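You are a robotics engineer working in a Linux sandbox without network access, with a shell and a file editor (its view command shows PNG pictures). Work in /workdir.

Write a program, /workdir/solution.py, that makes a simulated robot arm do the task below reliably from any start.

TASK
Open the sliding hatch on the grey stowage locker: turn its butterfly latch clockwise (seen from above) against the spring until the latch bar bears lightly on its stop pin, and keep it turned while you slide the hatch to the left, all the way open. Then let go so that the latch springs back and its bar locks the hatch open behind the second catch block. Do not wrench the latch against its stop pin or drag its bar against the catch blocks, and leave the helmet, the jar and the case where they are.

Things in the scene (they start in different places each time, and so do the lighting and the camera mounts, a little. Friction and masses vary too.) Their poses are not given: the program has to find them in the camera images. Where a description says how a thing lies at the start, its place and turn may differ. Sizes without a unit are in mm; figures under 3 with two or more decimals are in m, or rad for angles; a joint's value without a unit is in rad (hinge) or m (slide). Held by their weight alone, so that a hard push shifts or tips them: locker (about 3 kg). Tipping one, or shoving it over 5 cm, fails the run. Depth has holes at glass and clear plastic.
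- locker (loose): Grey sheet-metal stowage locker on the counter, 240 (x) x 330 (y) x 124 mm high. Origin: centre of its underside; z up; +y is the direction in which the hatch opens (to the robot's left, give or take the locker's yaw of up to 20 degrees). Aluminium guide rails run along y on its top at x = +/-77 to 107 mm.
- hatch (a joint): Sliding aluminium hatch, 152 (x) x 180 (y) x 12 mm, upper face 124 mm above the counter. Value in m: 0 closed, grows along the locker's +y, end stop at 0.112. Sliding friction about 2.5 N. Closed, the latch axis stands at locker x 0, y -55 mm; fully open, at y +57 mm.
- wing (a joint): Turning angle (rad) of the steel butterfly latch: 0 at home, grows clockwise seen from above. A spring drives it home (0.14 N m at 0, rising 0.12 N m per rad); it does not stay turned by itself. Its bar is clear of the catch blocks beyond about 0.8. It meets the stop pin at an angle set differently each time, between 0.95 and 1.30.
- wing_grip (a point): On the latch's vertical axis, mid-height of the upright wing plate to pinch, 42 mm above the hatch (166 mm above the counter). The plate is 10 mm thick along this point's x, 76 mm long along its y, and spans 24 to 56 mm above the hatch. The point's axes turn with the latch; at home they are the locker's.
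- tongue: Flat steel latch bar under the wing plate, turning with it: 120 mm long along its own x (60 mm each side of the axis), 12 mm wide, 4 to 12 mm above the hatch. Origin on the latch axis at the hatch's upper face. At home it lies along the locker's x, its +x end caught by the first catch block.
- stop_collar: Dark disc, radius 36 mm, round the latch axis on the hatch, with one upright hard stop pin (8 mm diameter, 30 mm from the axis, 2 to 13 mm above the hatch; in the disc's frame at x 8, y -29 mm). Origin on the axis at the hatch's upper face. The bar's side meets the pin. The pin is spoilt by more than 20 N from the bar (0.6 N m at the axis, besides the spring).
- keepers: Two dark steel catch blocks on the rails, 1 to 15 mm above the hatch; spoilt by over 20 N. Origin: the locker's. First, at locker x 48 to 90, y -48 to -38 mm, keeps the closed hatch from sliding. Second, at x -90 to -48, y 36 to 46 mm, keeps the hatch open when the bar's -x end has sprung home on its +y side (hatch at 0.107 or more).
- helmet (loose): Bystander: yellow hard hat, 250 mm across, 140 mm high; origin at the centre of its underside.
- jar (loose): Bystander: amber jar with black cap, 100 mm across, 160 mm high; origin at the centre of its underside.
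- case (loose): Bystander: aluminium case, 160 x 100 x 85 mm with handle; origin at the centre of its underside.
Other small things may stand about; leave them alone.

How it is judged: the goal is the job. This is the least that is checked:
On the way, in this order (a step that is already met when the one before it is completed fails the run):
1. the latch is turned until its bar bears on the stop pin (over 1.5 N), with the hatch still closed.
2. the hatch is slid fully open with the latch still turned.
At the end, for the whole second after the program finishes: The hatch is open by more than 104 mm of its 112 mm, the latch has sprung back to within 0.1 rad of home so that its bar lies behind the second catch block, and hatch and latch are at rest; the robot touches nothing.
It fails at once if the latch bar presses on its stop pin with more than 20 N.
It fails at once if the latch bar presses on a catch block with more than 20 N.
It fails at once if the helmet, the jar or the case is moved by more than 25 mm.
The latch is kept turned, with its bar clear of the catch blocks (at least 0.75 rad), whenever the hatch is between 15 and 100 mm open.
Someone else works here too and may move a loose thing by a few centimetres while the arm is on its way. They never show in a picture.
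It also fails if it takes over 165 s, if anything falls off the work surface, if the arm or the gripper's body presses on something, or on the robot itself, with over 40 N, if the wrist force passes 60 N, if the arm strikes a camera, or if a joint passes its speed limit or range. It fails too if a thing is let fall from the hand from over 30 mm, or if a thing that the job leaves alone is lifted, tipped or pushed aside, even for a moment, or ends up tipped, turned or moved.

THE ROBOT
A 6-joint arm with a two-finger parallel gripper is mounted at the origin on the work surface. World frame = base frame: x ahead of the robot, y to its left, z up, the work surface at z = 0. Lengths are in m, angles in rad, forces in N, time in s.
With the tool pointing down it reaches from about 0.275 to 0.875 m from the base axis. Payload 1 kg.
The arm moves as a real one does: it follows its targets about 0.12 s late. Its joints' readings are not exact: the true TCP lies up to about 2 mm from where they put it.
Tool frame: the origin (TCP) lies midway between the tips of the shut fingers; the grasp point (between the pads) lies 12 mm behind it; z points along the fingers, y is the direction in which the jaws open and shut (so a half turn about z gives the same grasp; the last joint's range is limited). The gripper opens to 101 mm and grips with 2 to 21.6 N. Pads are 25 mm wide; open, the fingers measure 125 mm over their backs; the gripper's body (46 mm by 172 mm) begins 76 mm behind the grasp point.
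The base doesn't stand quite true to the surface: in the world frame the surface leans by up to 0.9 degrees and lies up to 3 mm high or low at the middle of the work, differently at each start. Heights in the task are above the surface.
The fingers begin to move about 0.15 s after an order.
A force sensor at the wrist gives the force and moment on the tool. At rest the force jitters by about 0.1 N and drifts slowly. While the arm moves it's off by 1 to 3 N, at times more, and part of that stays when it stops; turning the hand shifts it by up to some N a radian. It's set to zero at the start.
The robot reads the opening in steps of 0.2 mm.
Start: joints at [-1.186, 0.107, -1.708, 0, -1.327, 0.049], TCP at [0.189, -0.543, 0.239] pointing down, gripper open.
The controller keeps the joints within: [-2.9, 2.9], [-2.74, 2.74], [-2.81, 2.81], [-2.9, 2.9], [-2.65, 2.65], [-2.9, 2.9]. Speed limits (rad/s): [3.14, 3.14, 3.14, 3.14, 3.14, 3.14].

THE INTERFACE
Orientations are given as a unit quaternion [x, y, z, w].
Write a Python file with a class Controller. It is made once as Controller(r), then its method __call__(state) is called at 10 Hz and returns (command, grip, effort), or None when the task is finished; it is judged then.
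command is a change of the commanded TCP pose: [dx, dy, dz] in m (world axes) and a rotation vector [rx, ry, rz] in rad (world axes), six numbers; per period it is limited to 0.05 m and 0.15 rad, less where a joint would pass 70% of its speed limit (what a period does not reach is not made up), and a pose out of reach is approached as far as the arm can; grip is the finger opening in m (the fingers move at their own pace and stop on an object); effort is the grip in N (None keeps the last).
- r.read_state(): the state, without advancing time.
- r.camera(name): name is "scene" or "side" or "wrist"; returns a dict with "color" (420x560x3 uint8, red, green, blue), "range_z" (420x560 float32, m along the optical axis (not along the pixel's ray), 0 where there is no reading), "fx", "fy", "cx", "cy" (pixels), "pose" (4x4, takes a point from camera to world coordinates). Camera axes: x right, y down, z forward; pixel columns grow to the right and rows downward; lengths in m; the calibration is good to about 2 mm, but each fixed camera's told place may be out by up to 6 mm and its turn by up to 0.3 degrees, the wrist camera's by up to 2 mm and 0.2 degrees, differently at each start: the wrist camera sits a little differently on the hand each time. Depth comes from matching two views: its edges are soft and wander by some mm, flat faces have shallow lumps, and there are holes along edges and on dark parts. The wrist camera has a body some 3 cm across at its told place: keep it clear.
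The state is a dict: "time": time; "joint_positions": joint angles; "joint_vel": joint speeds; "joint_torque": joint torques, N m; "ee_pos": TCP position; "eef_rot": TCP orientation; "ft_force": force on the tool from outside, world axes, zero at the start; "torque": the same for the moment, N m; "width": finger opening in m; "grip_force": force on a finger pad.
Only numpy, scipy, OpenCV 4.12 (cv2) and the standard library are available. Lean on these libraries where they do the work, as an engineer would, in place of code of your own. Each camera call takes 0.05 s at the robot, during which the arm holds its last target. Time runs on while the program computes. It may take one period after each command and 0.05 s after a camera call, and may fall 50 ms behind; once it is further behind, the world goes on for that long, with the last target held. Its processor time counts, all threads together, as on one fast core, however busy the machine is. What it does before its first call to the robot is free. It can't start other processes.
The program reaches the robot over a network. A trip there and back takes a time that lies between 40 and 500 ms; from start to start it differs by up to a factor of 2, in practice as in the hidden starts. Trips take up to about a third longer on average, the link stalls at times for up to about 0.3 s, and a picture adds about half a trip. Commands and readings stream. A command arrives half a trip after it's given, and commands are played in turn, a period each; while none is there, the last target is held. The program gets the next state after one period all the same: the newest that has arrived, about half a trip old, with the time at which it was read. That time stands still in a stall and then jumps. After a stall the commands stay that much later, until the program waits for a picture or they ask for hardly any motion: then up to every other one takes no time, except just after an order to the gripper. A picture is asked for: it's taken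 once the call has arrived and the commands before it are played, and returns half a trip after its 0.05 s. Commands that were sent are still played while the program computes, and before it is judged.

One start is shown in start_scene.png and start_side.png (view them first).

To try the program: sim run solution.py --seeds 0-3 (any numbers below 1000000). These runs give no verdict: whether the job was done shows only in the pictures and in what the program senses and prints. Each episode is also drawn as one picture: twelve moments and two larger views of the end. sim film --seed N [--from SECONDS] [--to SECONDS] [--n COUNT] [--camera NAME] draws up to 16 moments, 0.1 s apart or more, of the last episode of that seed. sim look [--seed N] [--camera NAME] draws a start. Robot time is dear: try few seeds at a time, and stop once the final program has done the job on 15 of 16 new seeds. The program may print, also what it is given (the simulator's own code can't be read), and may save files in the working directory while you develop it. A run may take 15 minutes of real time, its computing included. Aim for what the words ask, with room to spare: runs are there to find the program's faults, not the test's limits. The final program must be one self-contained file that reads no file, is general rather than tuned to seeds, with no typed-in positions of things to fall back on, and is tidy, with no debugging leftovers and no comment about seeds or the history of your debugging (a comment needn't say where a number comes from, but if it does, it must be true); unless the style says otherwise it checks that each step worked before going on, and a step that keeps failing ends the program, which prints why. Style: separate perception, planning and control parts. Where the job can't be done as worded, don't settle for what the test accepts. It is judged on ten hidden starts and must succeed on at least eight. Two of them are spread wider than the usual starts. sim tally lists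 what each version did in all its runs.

```bash
cd /workdir; ls -la; sim --help; sim run --help; sim film --help; sim look --help; nproc; python3 -V
```

View /workdir/start_scene.png

View /workdir/start_side.png

```text
total 688
drwxr-xr-x  3 agent agent   4096 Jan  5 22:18 .
drwxr-xr-x 23 root  root    4096 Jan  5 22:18 ..
drwxr-xr-x  2 agent agent   4096 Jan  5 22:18 pics
-rw-r--r--  1 agent agent 364554 Jan  1  1970 start_scene.png
-rw-r--r--  1 agent agent 323329 Jan  1  1970 start_side.png
usage: sim [-h] {run,look,film,tally} ...

positional arguments:
  {run,look,film,tally}

options:
  -h, --help            show this help message and exit
usage: sim run [-h] [--seeds SEEDS] [--film] program

positional arguments:
  program

options:
  -h, --help     show this help message and exit
  --seeds SEEDS
  --film
usage: sim film [-h] [--seed SEED] [--from START] [--to STOP] [--n N]
                [--camera CAMERA]

options:
  -h, --help       show this help message and exit
  --seed SEED
  --from START
  --to STOP
  --n N
  --camera CAMERA
usage: sim look [-h] [--seed SEED] [--camera CAMERA]

options:
  -h, --help       show this help message and exit
  --seed SEED
  --camera CAMERA
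4
Python 3.13.15
```

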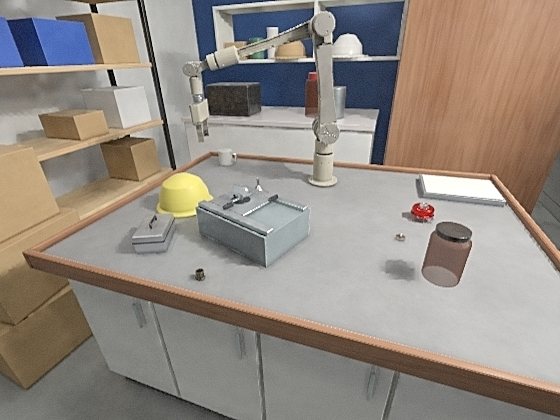

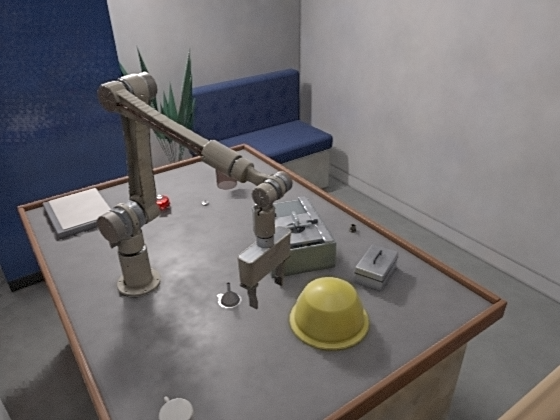

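```bash
cd /workdir; mkdir -p data; cat > cap.py <<'E'
import numpy as np, pickle, time, os
class Controller:
    def __init__(s,r): s.r=r
    def __call__(s,st):
        d={n:s.r.camera(n) for n in ('scene','side','wrist')}
        d['st']=st
        print(st, s.r.read_state()['time'])
        for n in ('scene','side','wrist'): print(n,{k:np.round(v,3) for k,v in d[n].items() if k not in('color','range_z')})
        f='data/start_%d.pkl'%(time.time()*1000); print(f)
        pickle.dump(d,open(f,'wb'))
        return None
E
time sim run cap.py --seeds 0-3; ls data pics; python3 -c "import cv2,scipy,matplotlib"
```

```text
seed 0: ran (3.18 s)
  peaks (forces smoothed over 0.04 s; joint_speed as a share of its limit): {'wrist_N': 0.15, 'joint_speed': 0.0}
  printed:
    {'time': 0.0, 'joint_positions': array([-1.18608072,  0.10682913, -1.70773202,  0.00262933, -1.32716113,
            0.04895111]), 'joint_vel': array([ 0.00060894, -0.0010479 ,  0.00106254,  0.00026927, -0.00169938,
           -0.00094632]), 'joint_torque': array([-3.85381567e-02, -1.71605058e+01,  1.46764600e+01, -6.23625156e-01,
           -3.98088353e-02,  1.29737931e-02]), 'ee_pos': array([ 0.19011657, -0.54255629,  0.23831312]), 'eef_rot': array([ 8.15134904e-01, -5.79269762e-01,  6.32311668e-04, -1.10999614e-03]), 'ft_force': array([0., 0., 0.]), 'torque': array([-3.94964917e-05, -5.55728256e-04,  3.36165801e-04]), 'grip_force': 0.0, 'width': 0.10076} 1.6917
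    scene {'fx': np.float64(290.746), 'fy': np.float64(290.746), 'cx': np.float64(276.674), 'cy': np.float64(210.008), 'pose': array([[-0.346,  0.469, -0.812,  1.376],
           [ 0.938,  0.188, -0.291,  0.263],
           [ 0.016, -0.863, -0.505,  0.618],
           [ 0.   ,  0.   ,  0.   ,  1.   ]])}
    side {'fx': np.float64(458.328), 'fy': np.float64(458.328), 'cx': np.float64(276.859), 'cy': np.float64(210.568), 'pose': array([[ 0.837, -0.274,  0.474, -0.271],
           [-0.548, -0.423,  0.722, -1.337],
           [ 0.003, -0.864, -0.504,  1.023],
           [ 0.   ,  0.   ,  0.   ,  1.   ]])}
    wrist {'fx': np.float64(344.395), 'fy': np.float64(344.395), 'cx': np.float64(274.661), 'cy': np.float64(203.461), 'pose': array([[-0.945, -0.312, -0.101,  0.2  ],
           [-0.328,  0.897,  0.297, -0.629],
           [-0.002,  0.314, -0.949,  0.386],
           [ 0.   ,  0.   ,  0.   ,  1.   ]])}
    data/start_1799187651648.pkl
seed 1: ran (3.7 s)
  peaks (forces smoothed over 0.04 s; joint_speed as a share of its limit): {'wrist_N': 0.11, 'joint_speed': 0.0}
  printed:
    {'time': 0.0, 'joint_positions': array([-1.18621367,  0.10685209, -1.70777137,  0.00247832, -1.3271128 ,
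            0.04901807]), 'joint_vel': array([ 0.00099116, -0.00101511,  0.00078248,  0.00117022, -0.00060744,
            0.00031147]), 'joint_torque': array([ 2.07186797e-01, -1.72770438e+01,  1.46734242e+01, -5.81524519e-01,
           -9.26004091e-03,  2.98160572e-02]), 'ee_pos': array([ 0.19000275, -0.54259666,  0.23828494]), 'eef_rot': array([ 8.15087587e-01, -5.79336495e-01,  5.86997521e-04, -1.05198054e-03]), 'ft_force': array([0., 0., 0.]), 'torque': array([0.00644121, 0.00429389, 0.00242712]), 'grip_force': 0.0, 'width': 0.10076} 2.15
    scene {'fx': np.float64(290.746), 'fy': np.float64(290.746), 'cx': np.float64(276.674), 'cy': np.float64(210.008), 'pose': array([[-0.314,  0.445, -0.839,  1.385],
           [ 0.949,  0.158, -0.272,  0.247],
           [ 0.011, -0.881, -0.472,  0.564],
           [ 0.   ,  0.   ,  0.   ,  1.   ]])}
    side {'fx': np.float64(458.328), 'fy': np.float64(458.328), 'cx': np.float64(276.859), 'cy': np.float64(210.568), 'pose': array([[ 0.825, -0.319,  0.466, -0.259],
           [-0.564, -0.417,  0.713, -1.313],
           [-0.033, -0.851, -0.524,  1.057],
           [ 0.   ,  0.   ,  0.   ,  1.   ]])}
    wrist {'fx': np.float64(344.395), 'fy': np.float64(344.395), 'cx': np.float64(274.661), 'cy': np.float64(203.461), 'pose': array([[-0.945, -0.312, -0.101,  0.2  ],
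           [-0.328,  0.897,  0.297, -0.629],
           [-0.002,  0.314, -0.949,  0.386],
           [ 0.   ,  0.   ,  0.   ,  1.   ]])}
    data/start_1799187651830.pkl
seed 2: ran (3.71 s)
  peaks (forces smoothed over 0.04 s; joint_speed as a share of its limit): {'wrist_N': 0.36, 'joint_speed': 0.0}
  printed:
    {'time': 0.0, 'joint_positions': array([-1.18595387,  0.10650511, -1.72193328,  0.00269812, -1.32739298,
            0.04903841]), 'joint_vel': array([ 0.0007623 ,  0.00329103, -0.0039352 ,  0.00233758,  0.0009099 ,
           -0.00074209]), 'joint_torque': array([ -0.09703638, -16.89328795,  13.66229914,  -0.6550902 ,
            -0.05956907,  -0.0237781 ]), 'ee_pos': array([ 0.18784683, -0.53670463,  0.23100451]), 'eef_rot': array([ 0.81511569, -0.57925299, -0.00529608, -0.00493395]), 'ft_force': array([0., 0., 0.]), 'torque': array([-9.88798276e-05,  9.35766578e-04,  7.05655449e-04]), 'grip_force': 0.0, 'width': 0.10076} 2.1583
    scene {'fx': np.float64(290.746), 'fy': np.float64(290.746), 'cx': np.float64(276.674), 'cy': np.float64(210.008), 'pose': array([[-0.35 ,  0.47 , -0.81 ,  1.393],
           [ 0.937,  0.165, -0.309,  0.268],
           [-0.012, -0.867, -0.498,  0.604],
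           [ 0.   ,  0.   ,  0.   ,  1.   ]])}
    side {'fx': np.float64(458.328), 'fy': np.float64(458.328), 'cx': np.float64(276.859), 'cy': np.float64(210.568), 'pose': array([[ 0.829, -0.284,  0.483, -0.279],
           [-0.56 , -0.43 ,  0.708, -1.321],
           [ 0.007, -0.857, -0.515,  1.051],
           [ 0.   ,  0.   ,  0.   ,  1.   ]])}
    wrist {'fx': np.float64(344.395), 'fy': np.float64(344.395), 'cx': np.float64(274.661), 'cy': np.float64(203.461), 'pose': array([[-0.945, -0.31 , -0.107,  0.199],
           [-0.328,  0.892,  0.31 , -0.625],
           [-0.001,  0.328, -0.945,  0.377],
           [ 0.   ,  0.   ,  0.   ,  1.   ]])}
    data/start_1799187651792.pkl
seed 3: ran (3.28 s)
  peaks (forces smoothed over 0.04 s; joint_speed as a share of its limit): {'wrist_N': 0.18, 'joint_speed': 0.0}
  printed:
    {'time': 0.0, 'joint_positions': array([-1.18593116,  0.10684432, -1.70777682,  0.00270597, -1.32755432,
            0.04900581]), 'joint_vel': array([ 6.83630867e-05, -2.65957358e-04,  2.02469878e-03,  5.73489974e-04,
           -4.03466869e-04, -6.56058901e-04]), 'joint_torque': array([-2.43381807e-01, -1.74493989e+01,  1.46131233e+01, -6.08903289e-01,
           -3.65279022e-02, -5.12950770e-03]), 'ee_pos': array([ 0.19016628, -0.54239018,  0.23827769]), 'eef_rot': array([ 8.15157077e-01, -5.79238406e-01,  4.61290574e-04, -1.26342909e-03]), 'ft_force': array([0., 0., 0.]), 'torque': array([-0.0050708 ,  0.00079423,  0.0038656 ]), 'grip_force': 0.0, 'width': 0.10076} 1.7833
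    scene {'fx': np.float64(290.746), 'fy': np.float64(290.746), 'cx': np.float64(276.674), 'cy': np.float64(210.008), 'pose': array([[-0.34 ,  0.482, -0.807,  1.385],
           [ 0.94 ,  0.167, -0.296,  0.256],
           [-0.008, -0.86 , -0.51 ,  0.611],
           [ 0.   ,  0.   ,  0.   ,  1.   ]])}
    side {'fx': np.float64(458.328), 'fy': np.float64(458.328), 'cx': np.float64(276.859), 'cy': np.float64(210.568), 'pose': array([[ 0.829, -0.264,  0.493, -0.307],
           [-0.559, -0.425,  0.712, -1.309],
           [ 0.022, -0.866, -0.5  ,  1.011],
           [ 0.   ,  0.   ,  0.   ,  1.   ]])}
    wrist {'fx': np.float64(344.395), 'fy': np.float64(344.395), 'cx': np.float64(274.661), 'cy': np.float64(203.461), 'pose': array([[-0.945, -0.312, -0.101,  0.2  ],
           [-0.328,  0.896,  0.298, -0.629],
           [-0.002,  0.315, -0.949,  0.386],
           [ 0.   ,  0.   ,  0.   ,  1.   ]])}
    data/start_1799187651727.pkl
4 run
data:
start_1799187651648.pkl
start_1799187651727.pkl
start_1799187651792.pkl
start_1799187651830.pkl

pics:

real	0m3.785s
user	0m0.015s
sys	0m0.008s
Traceback (most recent call last):
  File "<string>", line 1, in <module>
    import cv2,scipy,matplotlib
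ModuleNotFoundError: No module named 'matplotlib'
```

```bash
cd /workdir; cat > viz.py <<'E'
import numpy as np, pickle, glob, cv2
def cloud(c):
    z=c['range_z']; v,u=np.mgrid[:z.shape[0],:z.shape[1]]
    P=np.stack([(u-c['cx'])/c['fx']*z,(v-c['cy'])/c['fy']*z,z],-1)
    return P@c['pose'][:3,:3].T+c['pose'][:3,3], z>0
def hm(P,x0=0,x1=1.1,y0=-.8,y1=.8,res=.004,zl=-.02,zh=.2):
    H=np.full((int((x1-x0)/res),int((y1-y0)/res)),-1.)
    i=((P[:,0]-x0)/res).astype(int);j=((P[:,1]-y0)/res).astype(int)
    m=(i>=0)&(j>=0)&(i<H.shape[0])&(j<H.shape[1])&(P[:,2]<.22)
    np.maximum.at(H,(i[m],j[m]),P[m,2])
    im=cv2.applyColorMap((np.clip((H-zl)/(zh-zl),0,1)*255).astype(np.uint8),cv2.COLORMAP_TURBO); im[H<-.5]=0
    return im
if __name__=='__main__':
  rows=[]
  for f in sorted(glob.glob('data/start*')):
    d=pickle.load(open(f,'rb')); row=[]
    for n in('scene','side'):
        P,m=cloud(d[n]); row+= [cv2.resize(d[n]['color'][...,::-1],(367,275)),hm(P[m])]
    rows.append(np.hstack(row))
  cv2.imwrite('v.png',np.vstack(rows))
  from scipy.spatial.transform import Rotation as R
  T=np.eye(4);T[:3,:3]=R.from_quat(d['st']['eef_rot']).as_matrix();T[:3,3]=d['st']['ee_pos']
  print(T.round(3));print((np.linalg.inv(T)@d['wrist']['pose']).round(4))
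E
python3 viz.py
```

View /workdir/v.png

```text
[[ 0.329 -0.944  0.002  0.19 ]
 [-0.944 -0.329  0.001 -0.543]
 [-0.    -0.002 -1.     0.238]
 [ 0.     0.     0.     1.   ]]
[[-7.000e-04 -9.494e-01 -3.139e-01  8.530e-02]
 [ 1.000e+00 -8.000e-04  3.000e-04  1.880e-02]
 [-6.000e-04 -3.139e-01  9.494e-01 -1.480e-01]
 [ 0.000e+00  0.000e+00  0.000e+00  1.000e+00]]
```

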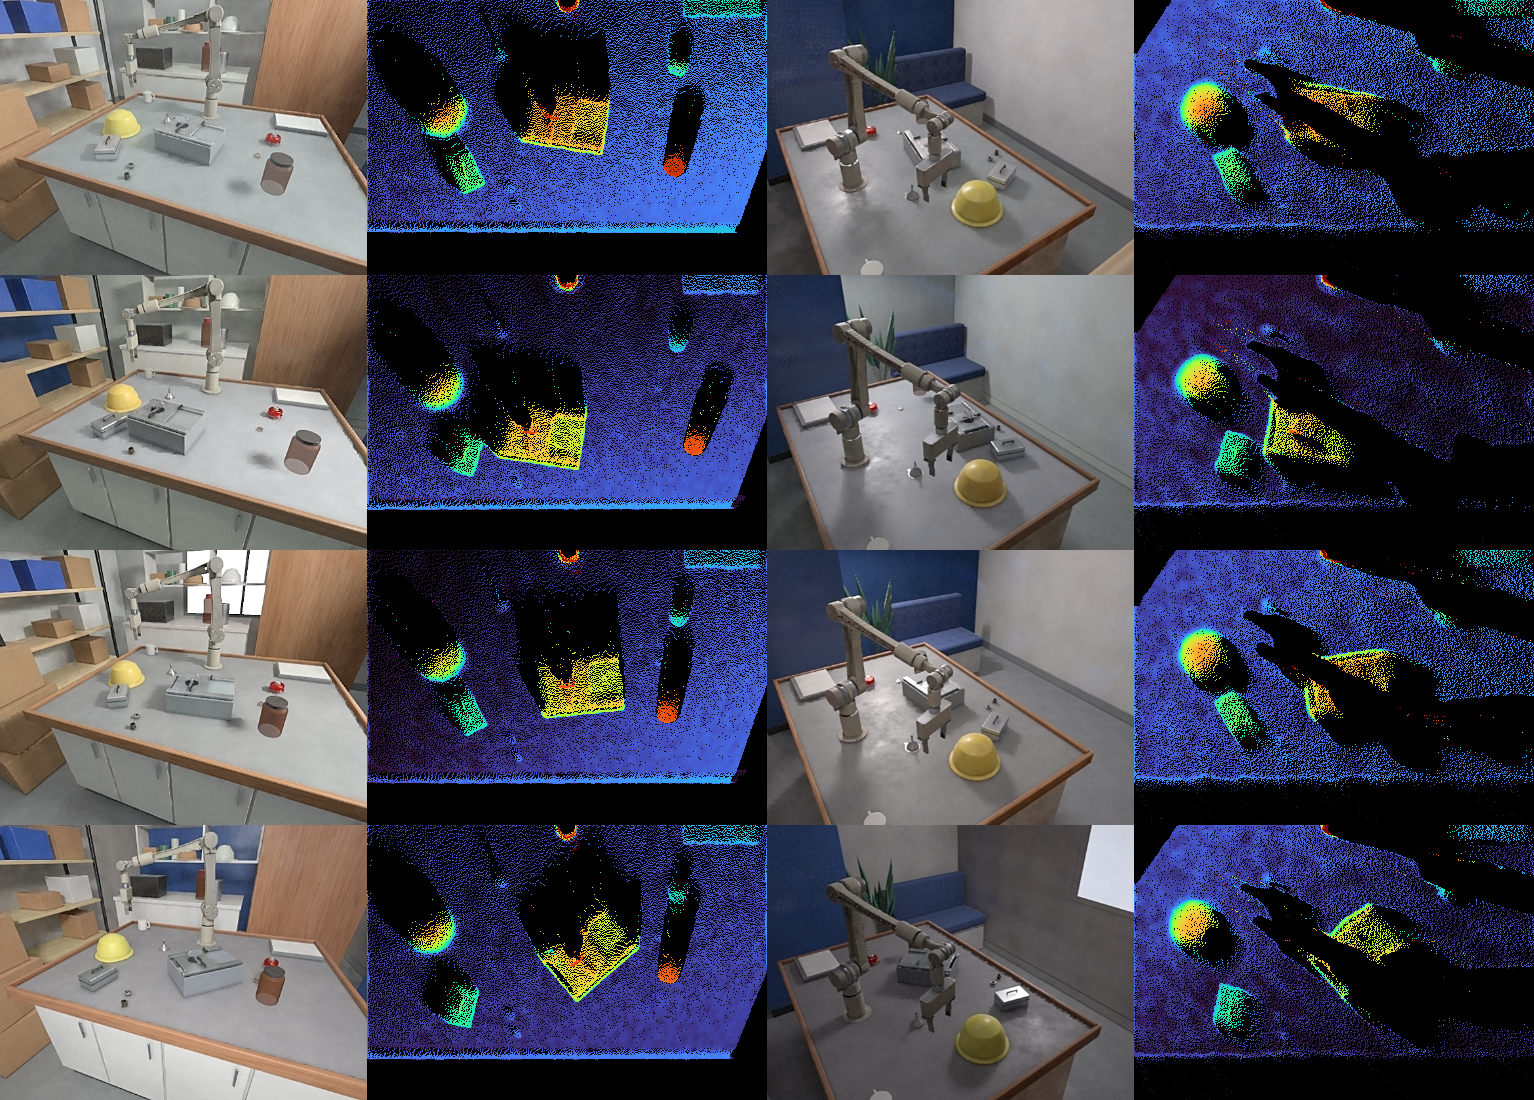

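```bash
cd /workdir; cat > cap2.py <<'E'
import numpy as np, pickle, time, os, cv2
from scipy.spatial.transform import Rotation as R
def cloud(c,s=1):
    z=c['range_z'][::s,::s]; v,u=np.mgrid[:420:s,:560:s]
    P=np.stack([(u-c['cx'])/c['fx']*z,(v-c['cy'])/c['fy']*z,z],-1)[z>0]
    return P@c['pose'][:3,:3].T+c['pose'][:3,3]
def coarse(c):
    P=cloud(c); P=P[(P[:,0]>0)&(P[:,0]<1)&(abs(P[:,1])<.7)]
    A=np.c_[P[:,:2],np.ones(len(P))]; h=P[:,2]
    for t in(.03,.012,.006):
        m=abs(h)<t; k=np.linalg.lstsq(A[m],P[m,2],rcond=None)[0]; h=P[:,2]-A@k
    G=np.zeros((100,140),np.float32); i=(P[:,0]/.01).astype(int); j=((P[:,1]+.7)/.01).astype(int)
    m=h<.03; G[i[m],j[m]]=-1; m=(h>.1)&(h<.14); G[i[m],j[m]]=1
    x,y=np.mgrid[-25:26,-25:26]*.01; best=(-1e9,)
    for a in np.radians(np.arange(-90,90,3)):
        u=x*np.cos(a)+y*np.sin(a);v=-x*np.sin(a)+y*np.cos(a)
        K=((abs(u)<.12)&(abs(v)<.165)).astype(np.float32);K/=K.sum()
        S=cv2.filter2D(G,-1,K,borderType=cv2.BORDER_CONSTANT); ii,jj=np.unravel_index(S.argmax(),S.shape)
        best=max(best,(S.max(),ii*.01+.005,jj*.01-.695,a))
    return best
def down(psi): return R.from_euler('z',psi)*R.from_euler('x',np.pi)
class Controller:
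    def __init__(s,r): s.r=r; s.g=s.run()
    def __call__(s,st):
        s.st=st; return next(s.g,None)
    def move(s,p,q,T):
        n=int(T*10); dp=p-s.p; dr=(q*s.q.inv()).as_rotvec(); t=np.linspace(0,1,n+1); w=np.diff(t*t*(3-2*t))
        for k in w: yield np.r_[dp,dr]*k,.1,None
        s.p,s.q=p,q
        for k in range(8): yield np.zeros(6),.1,None
    def run(s):
        s.p=s.st['ee_pos'].copy(); s.q=R.from_quat(s.st['eef_rot'])
        d={'scene':s.r.camera('scene')}; sc,x,y,a=coarse(d['scene']); print(sc,x,y,np.degrees(a))
        ey=np.array([-np.sin(a),np.cos(a),0])
        yield from s.move(s.p+[0,0,.1],s.q,1)
        for n,(o,z,T) in enumerate([(.02,.35,4),(-.055,.26,1.5),(-.055,.205,1.5)]):
            yield from s.move(np.array([x,y,z])+o*ey,down(a+np.pi/2),T)
            d['w%d'%n]=s.r.camera('wrist'); st=s.r.read_state(); d['s%d'%n]=st
            print(st['time'],(st['ee_pos']-s.p).round(4),(R.from_quat(st['eef_rot'])*s.q.inv()).as_rotvec().round(4),st['joint_positions'].round(2),st['ft_force'].round(2),st['torque'].round(3))
        f='data/w_%d.pkl'%(time.time()*1000); print(f)
        pickle.dump(d,open(f,'wb'))
E
sim run cap2.py --seeds 0-2
cat > v2.py <<'E'
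from viz import *
rows=[]
for f in sorted(glob.glob('data/w_*')):
    d=pickle.load(open(f,'rb')); rows.append(np.hstack([d['w%d'%n]['color'][...,::-1] for n in range(3)]))
    r=[]
    for n in range(3):
        P,m=cloud(d['w%d'%n]); im=cv2.applyColorMap((np.clip((P[...,2]-.09)/.1,0,1)*255).astype(np.uint8),cv2.COLORMAP_TURBO); im[~m]=0; r.append(im)
    rows.append(np.hstack(r))
cv2.imwrite('v.png',np.vstack(rows[:4]));cv2.imwrite('v2.png',np.vstack(rows[4:]))
E
python3 v2.py
```

View /workdir/v.png

```text
seed 0: ran (15.09 s, 0.06 s of it while the program computed)
  peaks (forces smoothed over 0.04 s; joint_speed as a share of its limit): {'wrist_N': 0.49, 'joint_speed': 0.18}
  printed:
    0.8217447 0.47500000000000003 -0.004999999999999893 -9.0
    7.7333 [-0.0006 -0.0004  0.0002] [-0.0003 -0.0025  0.0008] [ 0.09 -0.17 -1.77 -0.   -1.54 -1.32] [-1.7  -3.65  0.04] [-0.122  0.059  0.038]
    10.6667 [-0.0006 -0.0003  0.0002] [-0.0001 -0.0026  0.0007] [-0.07 -0.17 -1.94  0.   -1.37 -1.48] [-1.6  -3.8   0.19] [-0.137  0.055  0.044]
    13.6 [-0.0006 -0.0004  0.0002] [-0.0002 -0.0026  0.0007] [-0.07 -0.13 -2.01 -0.   -1.26 -1.48] [-1.85 -3.79  0.17] [-0.127  0.051  0.038]
    data/w_1799187809419.pkl
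seed 1: ran (15.78 s, 0.06 s of it while the program computed)
  peaks (forces smoothed over 0.04 s; joint_speed as a share of its limit): {'wrist_N': 3.2, 'joint_speed': 0.53}
  printed:
    0.82889736 0.515 0.08500000000000008 42.0
    8.0167 [-0.1304 -0.3056 -0.041 ] [ 0.1538 -0.2552  0.3997] [-0.65 -0.35 -1.99  0.29 -1.45  2.9 ] [-2.42  1.22 -0.03] [-0.12   0.144  0.014]
    11.125 [-0.1304 -0.3057 -0.0408] [ 0.1536 -0.2554  0.3998] [-0.68 -0.1  -1.96  0.31 -1.26  2.81] [-2.14  1.39 -0.23] [-0.126  0.153  0.027]
    14.2333 [-0.1304 -0.3056 -0.0409] [ 0.1537 -0.2553  0.3998] [-0.68 -0.05 -2.02  0.32 -1.15  2.77] [-2.34  1.4  -0.22] [-0.126  0.145  0.012]
    data/w_1799187809875.pkl
seed 2: ran (15.79 s, 0.06 s of it while the program computed)
  peaks (forces smoothed over 0.04 s; joint_speed as a share of its limit): {'wrist_N': 0.85, 'joint_speed': 0.19}
  printed:
    0.8490566 0.535 0.05500000000000005 6.000000000000001
    8.0167 [ 0.0016 -0.0062  0.0075] [ 0.0145 -0.0004  0.0008] [ 0.17 -0.02 -1.62  0.01 -1.54 -1.5 ] [-1.11  0.52 -0.03] [ 0.003 -0.011  0.003]
    11.1333 [ 0.0016 -0.0062  0.0075] [ 0.0145 -0.0005  0.0007] [ 0.03  0.01 -1.75  0.01 -1.38 -1.65] [-0.66  0.46 -0.28] [ 0.004 -0.013  0.001]
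    14.2417 [ 0.0017 -0.0062  0.0075] [ 0.0145 -0.0005  0.0006] [ 0.03  0.05 -1.82  0.02 -1.27 -1.65] [-0.81  0.69 -0.11] [ 0.012 -0.005 -0.001]
    data/w_1799187809868.pkl
seed 0 drawn, picture: /workdir/pics/film_7_0.png
seed 1 drawn, picture: /workdir/pics/film_7_1.png
seed 2 drawn, picture: /workdir/pics/film_7_2.png
3 run
```

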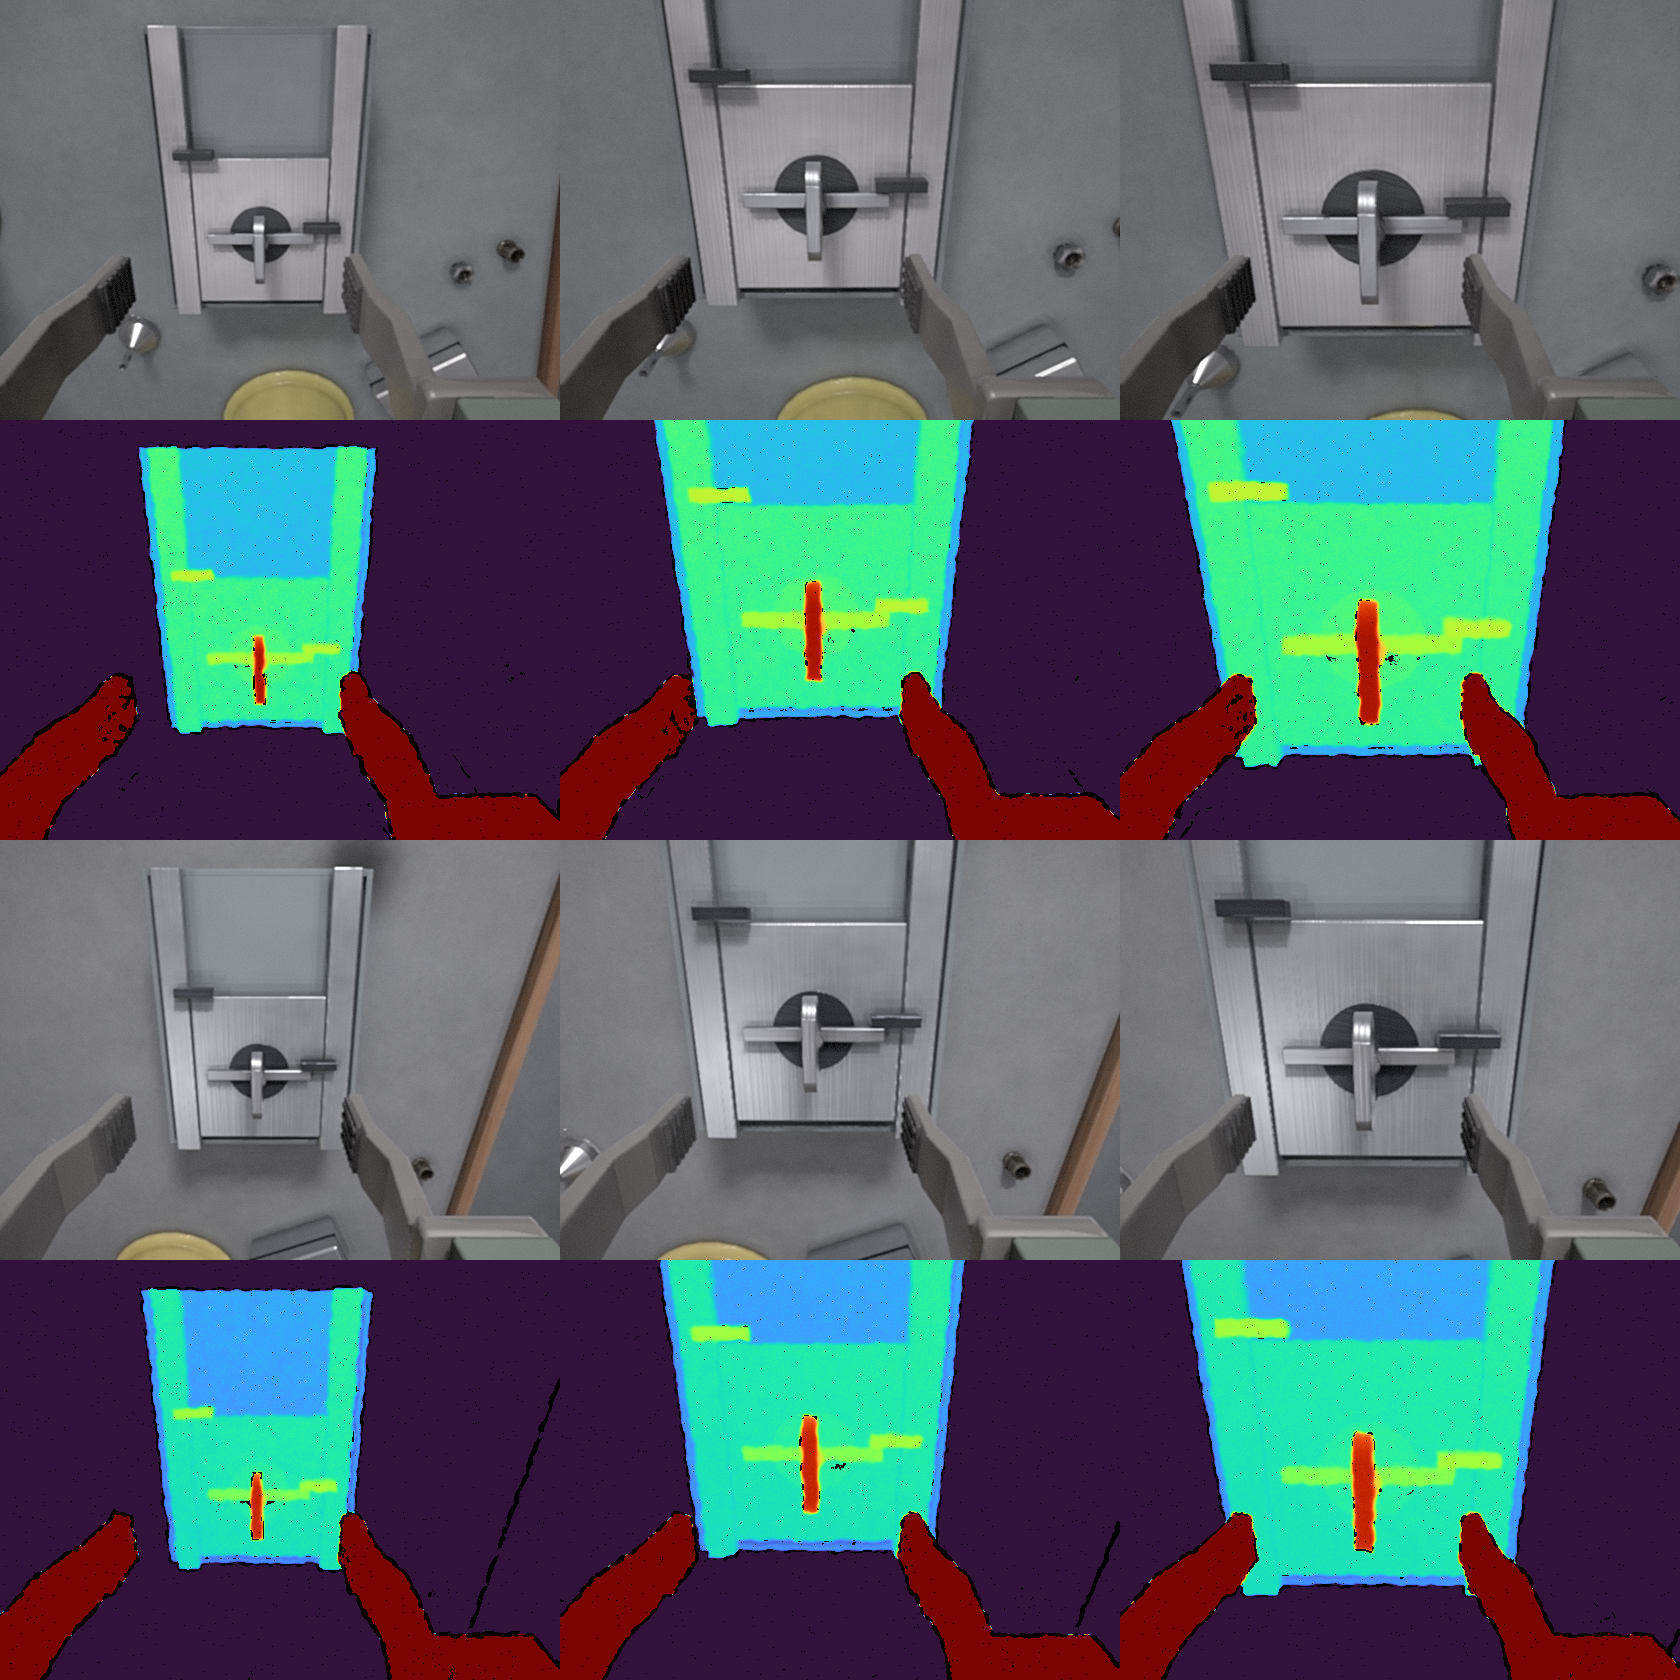

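```bash
cd /workdir; cat > p1.py <<'E'
"""Open the locker's sliding hatch: turn the latch to its pin, slide, let go.

The file has three parts: perception (depth images -> locker pose and joint
values), planning (locker pose -> hand poses) and control (arm motion, force
guided moves and the checked sequence of steps). Units are m, rad, N and s.
"""
from collections import deque
from dataclasses import dataclass, replace

import cv2
import numpy as np
from scipy.optimize import least_squares
from scipy.spatial.transform import Rotation
from scipy.special import expit

# The locker, from the task description. Heights are above the hatch's face.
HATCH_HEIGHT = 0.124
BODY_HALF = (0.120, 0.165)
HATCH_HALF = (0.076, 0.090)
HATCH_THICKNESS = 0.012
HATCH_TRAVEL = 0.112
HATCH_LOCKS_AT = 0.107
RAIL_X, RAIL_HALF = 0.092, (0.015, 0.165)
KEEPERS, KEEPER_HALF, KEEPER_TOP = ((0.069, -0.043), (-0.069, 0.041)), (0.021, 0.005), 0.015
AXIS_Y = -0.055
BAR_HALF, BAR_TOP = (0.060, 0.006), 0.012
WING_HALF, WING_TOP = (0.005, 0.038), 0.056
WING_GRIP_HEIGHT = 0.042
PIN_ANGLES = (0.95, 1.30)
SPRING_RATE = 0.12


class StepFailed(Exception):
    """A step did not have the expected result."""


# ------------------------------------------------------------------ perception

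@dataclass(frozen=True)
class Locker:
    """Locker pose, with the origin raised to the hatch's face, and its joint values."""
    origin: np.ndarray
    normal: np.ndarray
    yaw: float
    slide: float = 0.0
    turn: float = 0.0

    @property
    def axes(self):
        return leaning_frame(self.normal, self.yaw).as_matrix()

    @property
    def latch(self):
        """Where the latch axis meets the hatch's face."""
        return self.origin + (AXIS_Y + self.slide) * self.axes[:, 1]


def unit(vector):
    return vector / np.linalg.norm(vector)


def leaning_frame(normal, yaw):
    """The frame turned by yaw whose z axis is the nearly vertical normal."""
    return Rotation.from_rotvec(np.cross([0, 0, 1], normal)) * Rotation.from_euler("z", yaw)


def point_cloud(image, stride):
    """World points of every stride-th pixel that has a depth reading."""
    rows, cols = image["range_z"].shape
    v, u = np.mgrid[:rows:stride, :cols:stride]
    z = image["range_z"][::stride, ::stride]
    rays = np.dstack([(u - image["cx"]) / image["fx"], (v - image["cy"]) / image["fy"], np.ones(z.shape)])
    return (rays * z[..., None])[z > 0] @ image["pose"][:3, :3].T + image["pose"][:3, 3]


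def fit_level(points, height, bands):
    """Fit z = a x + b y + c to the points near a height, in narrowing bands.

    Returns (a, b, c) and every point's height above that plane.
    """
    design = np.c_[points[:, :2], np.ones(len(points))]
    above = points[:, 2] - height
    for band in bands:
        near = np.abs(above) < band
        if near.sum() < 200:
            raise StepFailed("too few depth readings on the counter or the hatch")
        plane = np.linalg.lstsq(design[near], points[near, 2], rcond=None)[0]
        above = points[:, 2] - design @ plane
    return plane, above


def to_frame(x, y, angle):
    """Plane coordinates in a frame turned anticlockwise by angle."""
    c, s = np.cos(angle), np.sin(angle)
    return c * x + s * y, c * y - s * x


def find_locker(images):
    """Rough pose: the best match of the locker's outline to what is as high as its top."""
    cell, reach = 0.01, 1.0
    points = np.vstack([point_cloud(image, 1) for image in images])
    points = points[np.abs(points[:, :2]).max(axis=1) < reach - cell]
    counter, above = fit_level(points, 0.0, (0.03, 0.012, 0.008))
    cells = np.rint((points[:, :2] + reach) / cell).astype(int)
    evidence = np.zeros((round(2 * reach / cell),) * 2, np.float32)
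    evidence[tuple(cells[np.abs(above) < 0.03].T)] = -1
    evidence[tuple(cells[np.abs(above - HATCH_HEIGHT) < 0.024].T)] = 1

    x, y = np.mgrid[-21:22, -21:22] * cell
    matches = []
    for yaw in np.radians(np.arange(-90, 90, 3)):
        u, v = to_frame(x, y, yaw)
        outline = np.float32((np.abs(u) < BODY_HALF[0]) & (np.abs(v) < BODY_HALF[1]))
        scores = cv2.filter2D(evidence, -1, outline / outline.sum(), borderType=cv2.BORDER_CONSTANT)
        _, score, _, (col, row) = cv2.minMaxLoc(scores)
        matches.append((score, row * cell - reach, col * cell - reach, yaw))
    score, x, y, yaw = max(matches)
    if score < 0.45:
        raise StepFailed("nothing in view has the locker's size")
    origin = np.array([x, y, counter @ [x, y, 1] + HATCH_HEIGHT])
    return Locker(origin, unit(np.r_[-counter[:2], 1]), yaw)


RELIEF_LIMIT = 0.026


def locker_relief(x, y, slide, turn, blur):
    """Height of the locker's top at locker x, y: soft-edged, cut off at +/-RELIEF_LIMIT."""
    latch_y = y - AXIS_Y - slide
    u, v = to_frame(x, latch_y, -turn)
    blocks = [(x, y, BODY_HALF, -HATCH_THICKNESS),
              (np.abs(x) - RAIL_X, y, RAIL_HALF, 0.0),
              (x, latch_y, (RAIL_X, HATCH_HALF[1]), 0.0),
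              (u, v, BAR_HALF, BAR_TOP),
              *[(x - kx, y - ky, KEEPER_HALF, KEEPER_TOP) for kx, ky in KEEPERS],
              (u, v, WING_HALF, RELIEF_LIMIT)]
    height = np.full(x.shape, -RELIEF_LIMIT)
    for a, b, half, top in blocks:
        height += (top - height) * expit(np.minimum(half[0] - np.abs(a), half[1] - np.abs(b)) / blur)
    return height


def fit_locker(image, guess, free_joints=False):
    """Refine a guess by fitting the locker's relief to a wrist depth image."""
    points = point_cloud(image, 2)
    x, y, z = ((points - guess.origin) @ guess.axes).T
    on_hatch = (np.abs(x) < RAIL_X) & (np.abs(y - AXIS_Y - guess.slide) < 0.075) & (np.abs(z) < 0.02)
    if not on_hatch.any():
        raise StepFailed("the hatch is not where it was expected")
    plane, _ = fit_level(points[on_hatch], np.median(points[on_hatch, 2]), (0.004, 0.002, 0.001))
    normal = unit(np.r_[-plane[:2], 1])

    def locker_of(values):
        return Locker(np.r_[values[:2], plane @ [*values[:2], 1]], normal, *values[2:])

    def misfit(values, blur):
        locker = locker_of(values)
        x, y, z = ((sample - locker.origin) @ locker.axes).T
        return locker_relief(x, y, locker.slide, locker.turn, blur) - np.clip(z, -RELIEF_LIMIT, RELIEF_LIMIT)

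    # Only the wing stands above the relief; any other such points are the fingers.
    is_wing = (np.hypot(x, y - AXIS_Y - guess.slide) < 0.045) & (z < WING_TOP + 0.01)
    near = (np.abs(x) < BODY_HALF[0] + 0.03) & (np.abs(y) < BODY_HALF[1] + 0.03)
    points = points[near & ((np.abs(z) < RELIEF_LIMIT) | is_wing)]
    values = [*guess.origin[:2], guess.yaw] + ([guess.slide, guess.turn] if free_joints else [])
    for blur, count in ((0.004, 3000), (0.001, 12000)):
        sample = points[np.random.default_rng(0).permutation(len(points))[:count]]
        result = least_squares(misfit, values, args=(blur,), loss="soft_l1", f_scale=0.004,
                               x_scale="jac", ftol=1e-5, max_nfev=25)
        values = result.x
    fit_locker.q=(np.mean(np.abs(result.fun)>0.006), result.nfev)
    return locker_of(values)
E
cat > t1.py <<'E'
from p1 import *
import pickle,glob,time
np.set_printoptions(precision=4,suppress=True)
rows=[]
for f in sorted(glob.glob('data/w_*'))[:2]:
    d=pickle.load(open(f,'rb'))
    t=time.process_time();g=find_locker([d['scene']]);print(g,time.process_time()-t)
    g=find_locker([d['w0']]);print(g); row=[]
    for n in range(3):
      im=d['w%d'%n]
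      for fj in(1,0):
        t=time.process_time();L=fit_locker(im,g,fj);print(n,L.latch,L.normal,round(L.yaw,4),round(L.slide,4),round(L.turn,3),fit_locker.q,round(time.process_time()-t,2))
      g=L
      c=cv2.resize(im['color'][...,::-1],None,fx=2,fy=2)
      def dr(P):
        W=np.array(P)@L.axes.T+L.origin; C=(W-im['pose'][:3,3])@im['pose'][:3,:3]
        uv=C[:,:2]/C[:,2:]*im['fx']+[im['cx'],im['cy']]
        cv2.polylines(c,[np.int32((uv*2+.5)*16)],True,(0,0,255),1,cv2.LINE_AA,4)
      def bx(x,y,h,z): dr([[x+a*h[0],y+b*h[1],z] for a,b in((1,1),(1,-1),(-1,-1),(-1,1))])
      bx(0,0,BODY_HALF,-.012);bx(0,AXIS_Y,HATCH_HALF,0);bx(0,AXIS_Y,BAR_HALF,BAR_TOP);bx(0,AXIS_Y,WING_HALF,WING_TOP)
      for k in KEEPERS: bx(*k,KEEPER_HALF,KEEPER_TOP)
      for s in(1,-1): bx(s*RAIL_X,0,RAIL_HALF,0)
      dr([[.036*np.cos(a),AXIS_Y+.036*np.sin(a),.001] for a in np.linspace(0,6.28,50)])
      if n!=1: row.append(c[:760,100:950])
    rows.append(np.hstack(row))
cv2.imwrite('v.png',np.vstack(rows))
E
python3 t1.py
```

View /workdir/v.png

```text
Locker(origin=array([0.48  , 0.    , 0.1305]), normal=array([ 0.0045, -0.0121,  0.9999]), yaw=np.float64(-0.15707963267948966), slide=0.0, turn=0.0) 0.41404507700000004
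Locker(origin=array([ 0.47  , -0.01  ,  0.1291]), normal=array([ 0.0018, -0.0092,  1.    ]), yaw=np.float64(-0.20943951023931956), slide=0.0, turn=0.0)
0 [ 0.4685 -0.0609  0.1284] [ 0.0019 -0.0093  1.    ] -0.1535 0.0006 -0.004 (np.float64(0.028), 5) 0.17
0 [ 0.4685 -0.0612  0.1284] [ 0.0019 -0.0093  1.    ] -0.1532 0.0 0.0 (np.float64(0.027583333333333335), 4) 0.11
1 [ 0.4692 -0.0612  0.1284] [ 0.0008 -0.0095  1.    ] -0.157 -0.0006 0.003 (np.float64(0.022916666666666665), 7) 0.21
1 [ 0.4692 -0.0609  0.1284] [ 0.0008 -0.0095  1.    ] -0.1575 0.0 0.0 (np.float64(0.02375), 6) 0.14
2 [ 0.4696 -0.0612  0.1284] [ 0.0007 -0.0085  1.    ] -0.1559 -0.0004 -0.007 (np.float64(0.02925), 7) 0.21
2 [ 0.4696 -0.061   0.1285] [ 0.0007 -0.0085  1.    ] -0.156 0.0 0.0 (np.float64(0.029583333333333333), 6) 0.14
Locker(origin=array([0.54  , 0.06  , 0.1179]), normal=array([-0.0028, -0.0154,  0.9999]), yaw=np.float64(0.10471975511965978), slide=0.0, turn=0.0) 0.43044287800000003
Locker(origin=array([0.54  , 0.05  , 0.1243]), normal=array([-0.006 , -0.0122,  0.9999]), yaw=np.float64(0.0), slide=0.0, turn=0.0)
0 [ 0.5425 -0.0034  0.1239] [-0.0073 -0.0135  0.9999] 0.1056 0.0002 -0.008 (np.float64(0.034166666666666665), 5) 0.15
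0 [ 0.5425 -0.0035  0.1239] [-0.0073 -0.0135  0.9999] 0.1058 0.0 0.0 (np.float64(0.03425), 5) 0.13
1 [ 0.5426 -0.0035  0.1242] [-0.0071 -0.0121  0.9999] 0.1016 -0.0006 0.003 (np.float64(0.03025), 5) 0.18
1 [ 0.5426 -0.0032  0.1242] [-0.0071 -0.0121  0.9999] 0.1011 0.0 0.0 (np.float64(0.03), 5) 0.11
2 [ 0.5429 -0.0036  0.1244] [-0.0067 -0.0118  0.9999] 0.1025 -0.0007 -0.002 (np.float64(0.030666666666666665), 5) 0.15
2 [ 0.5429 -0.0032  0.1244] [-0.0067 -0.0118  0.9999] 0.1021 0.0 0.0 (np.float64(0.029), 6) 0.13
```

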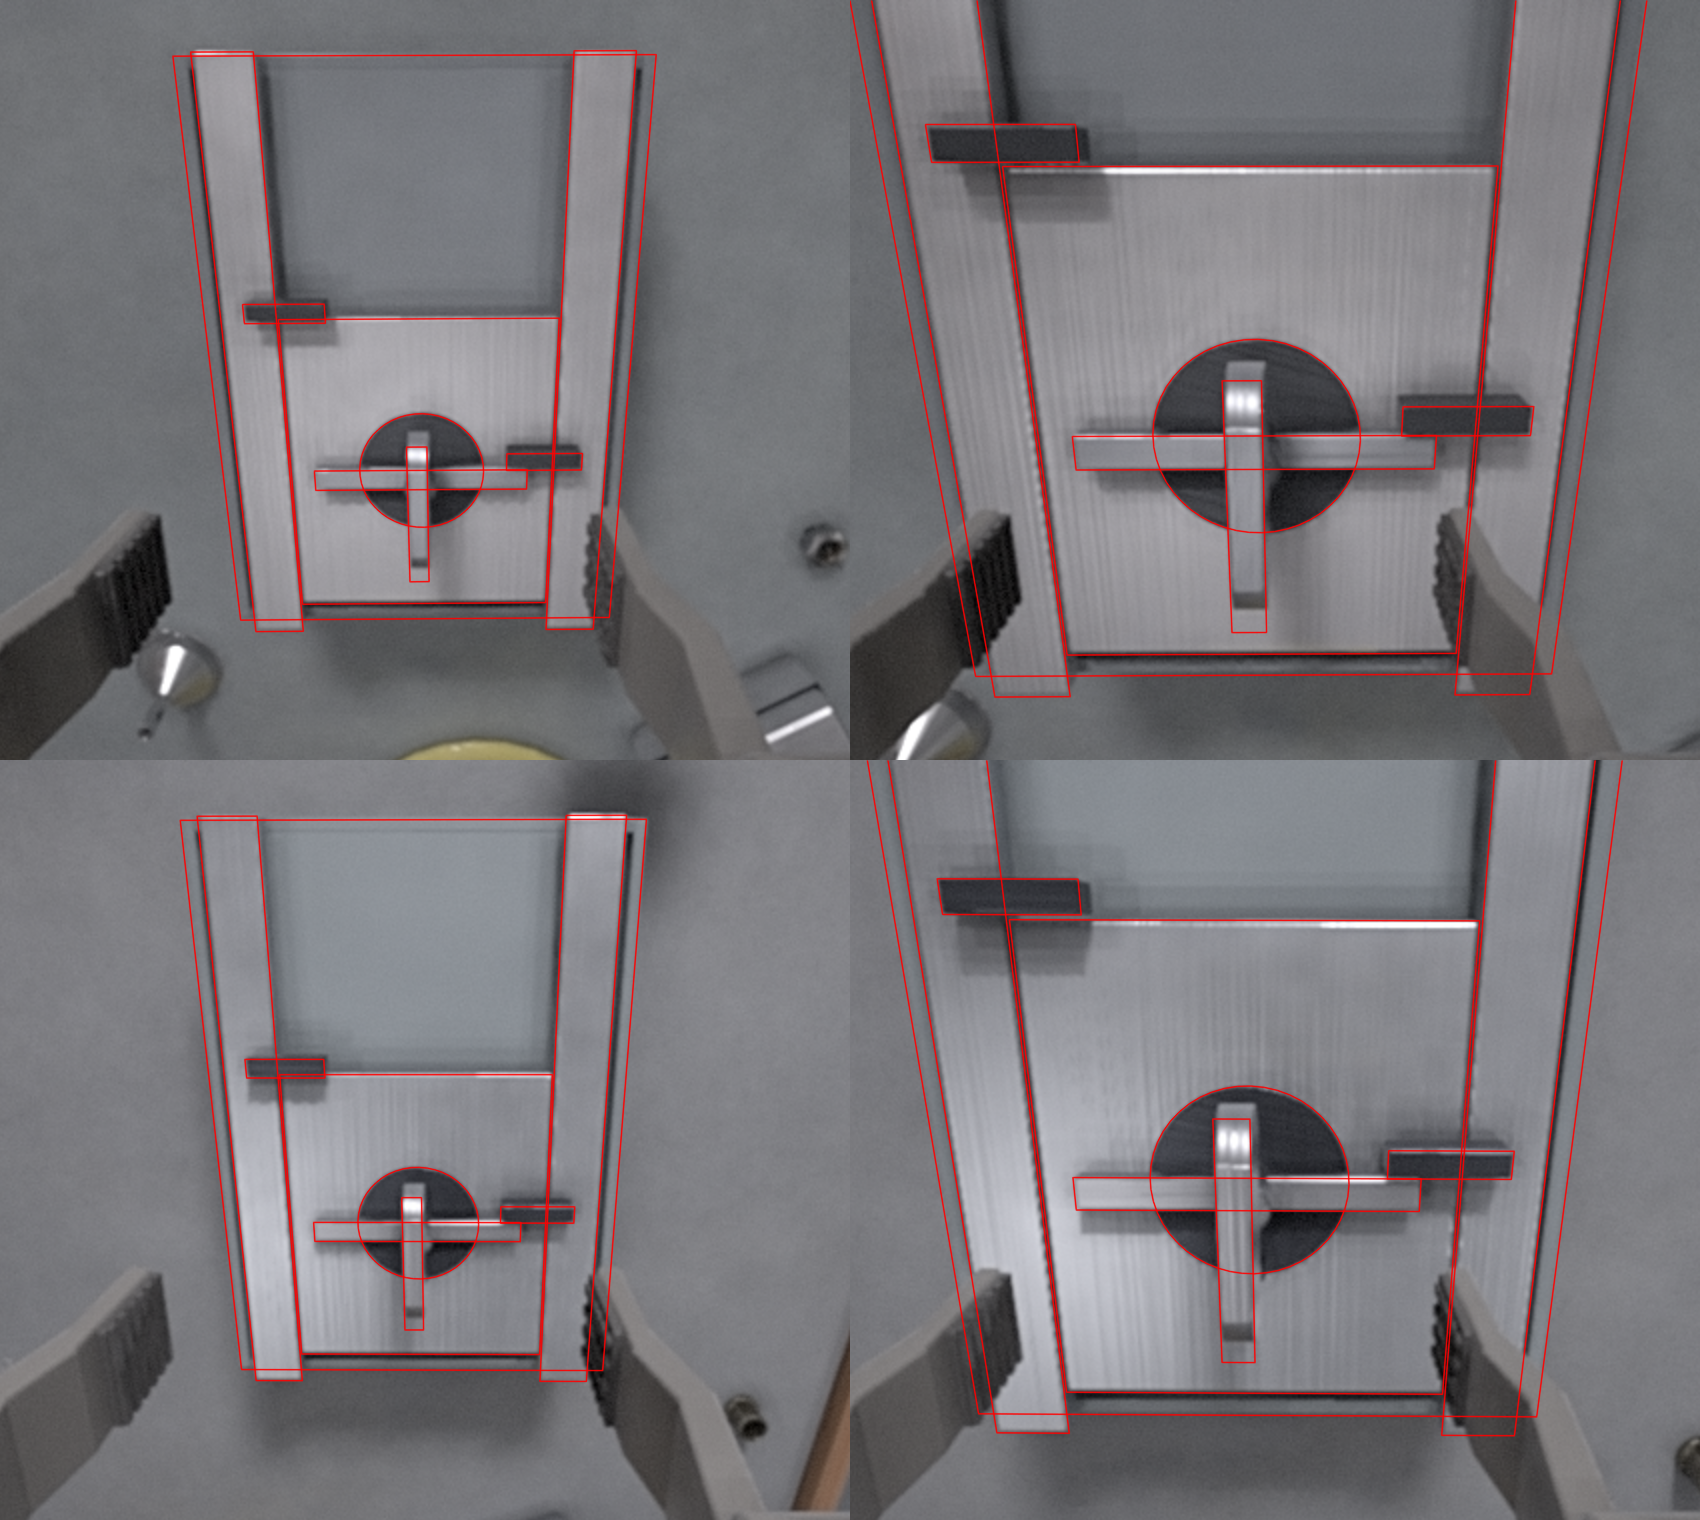

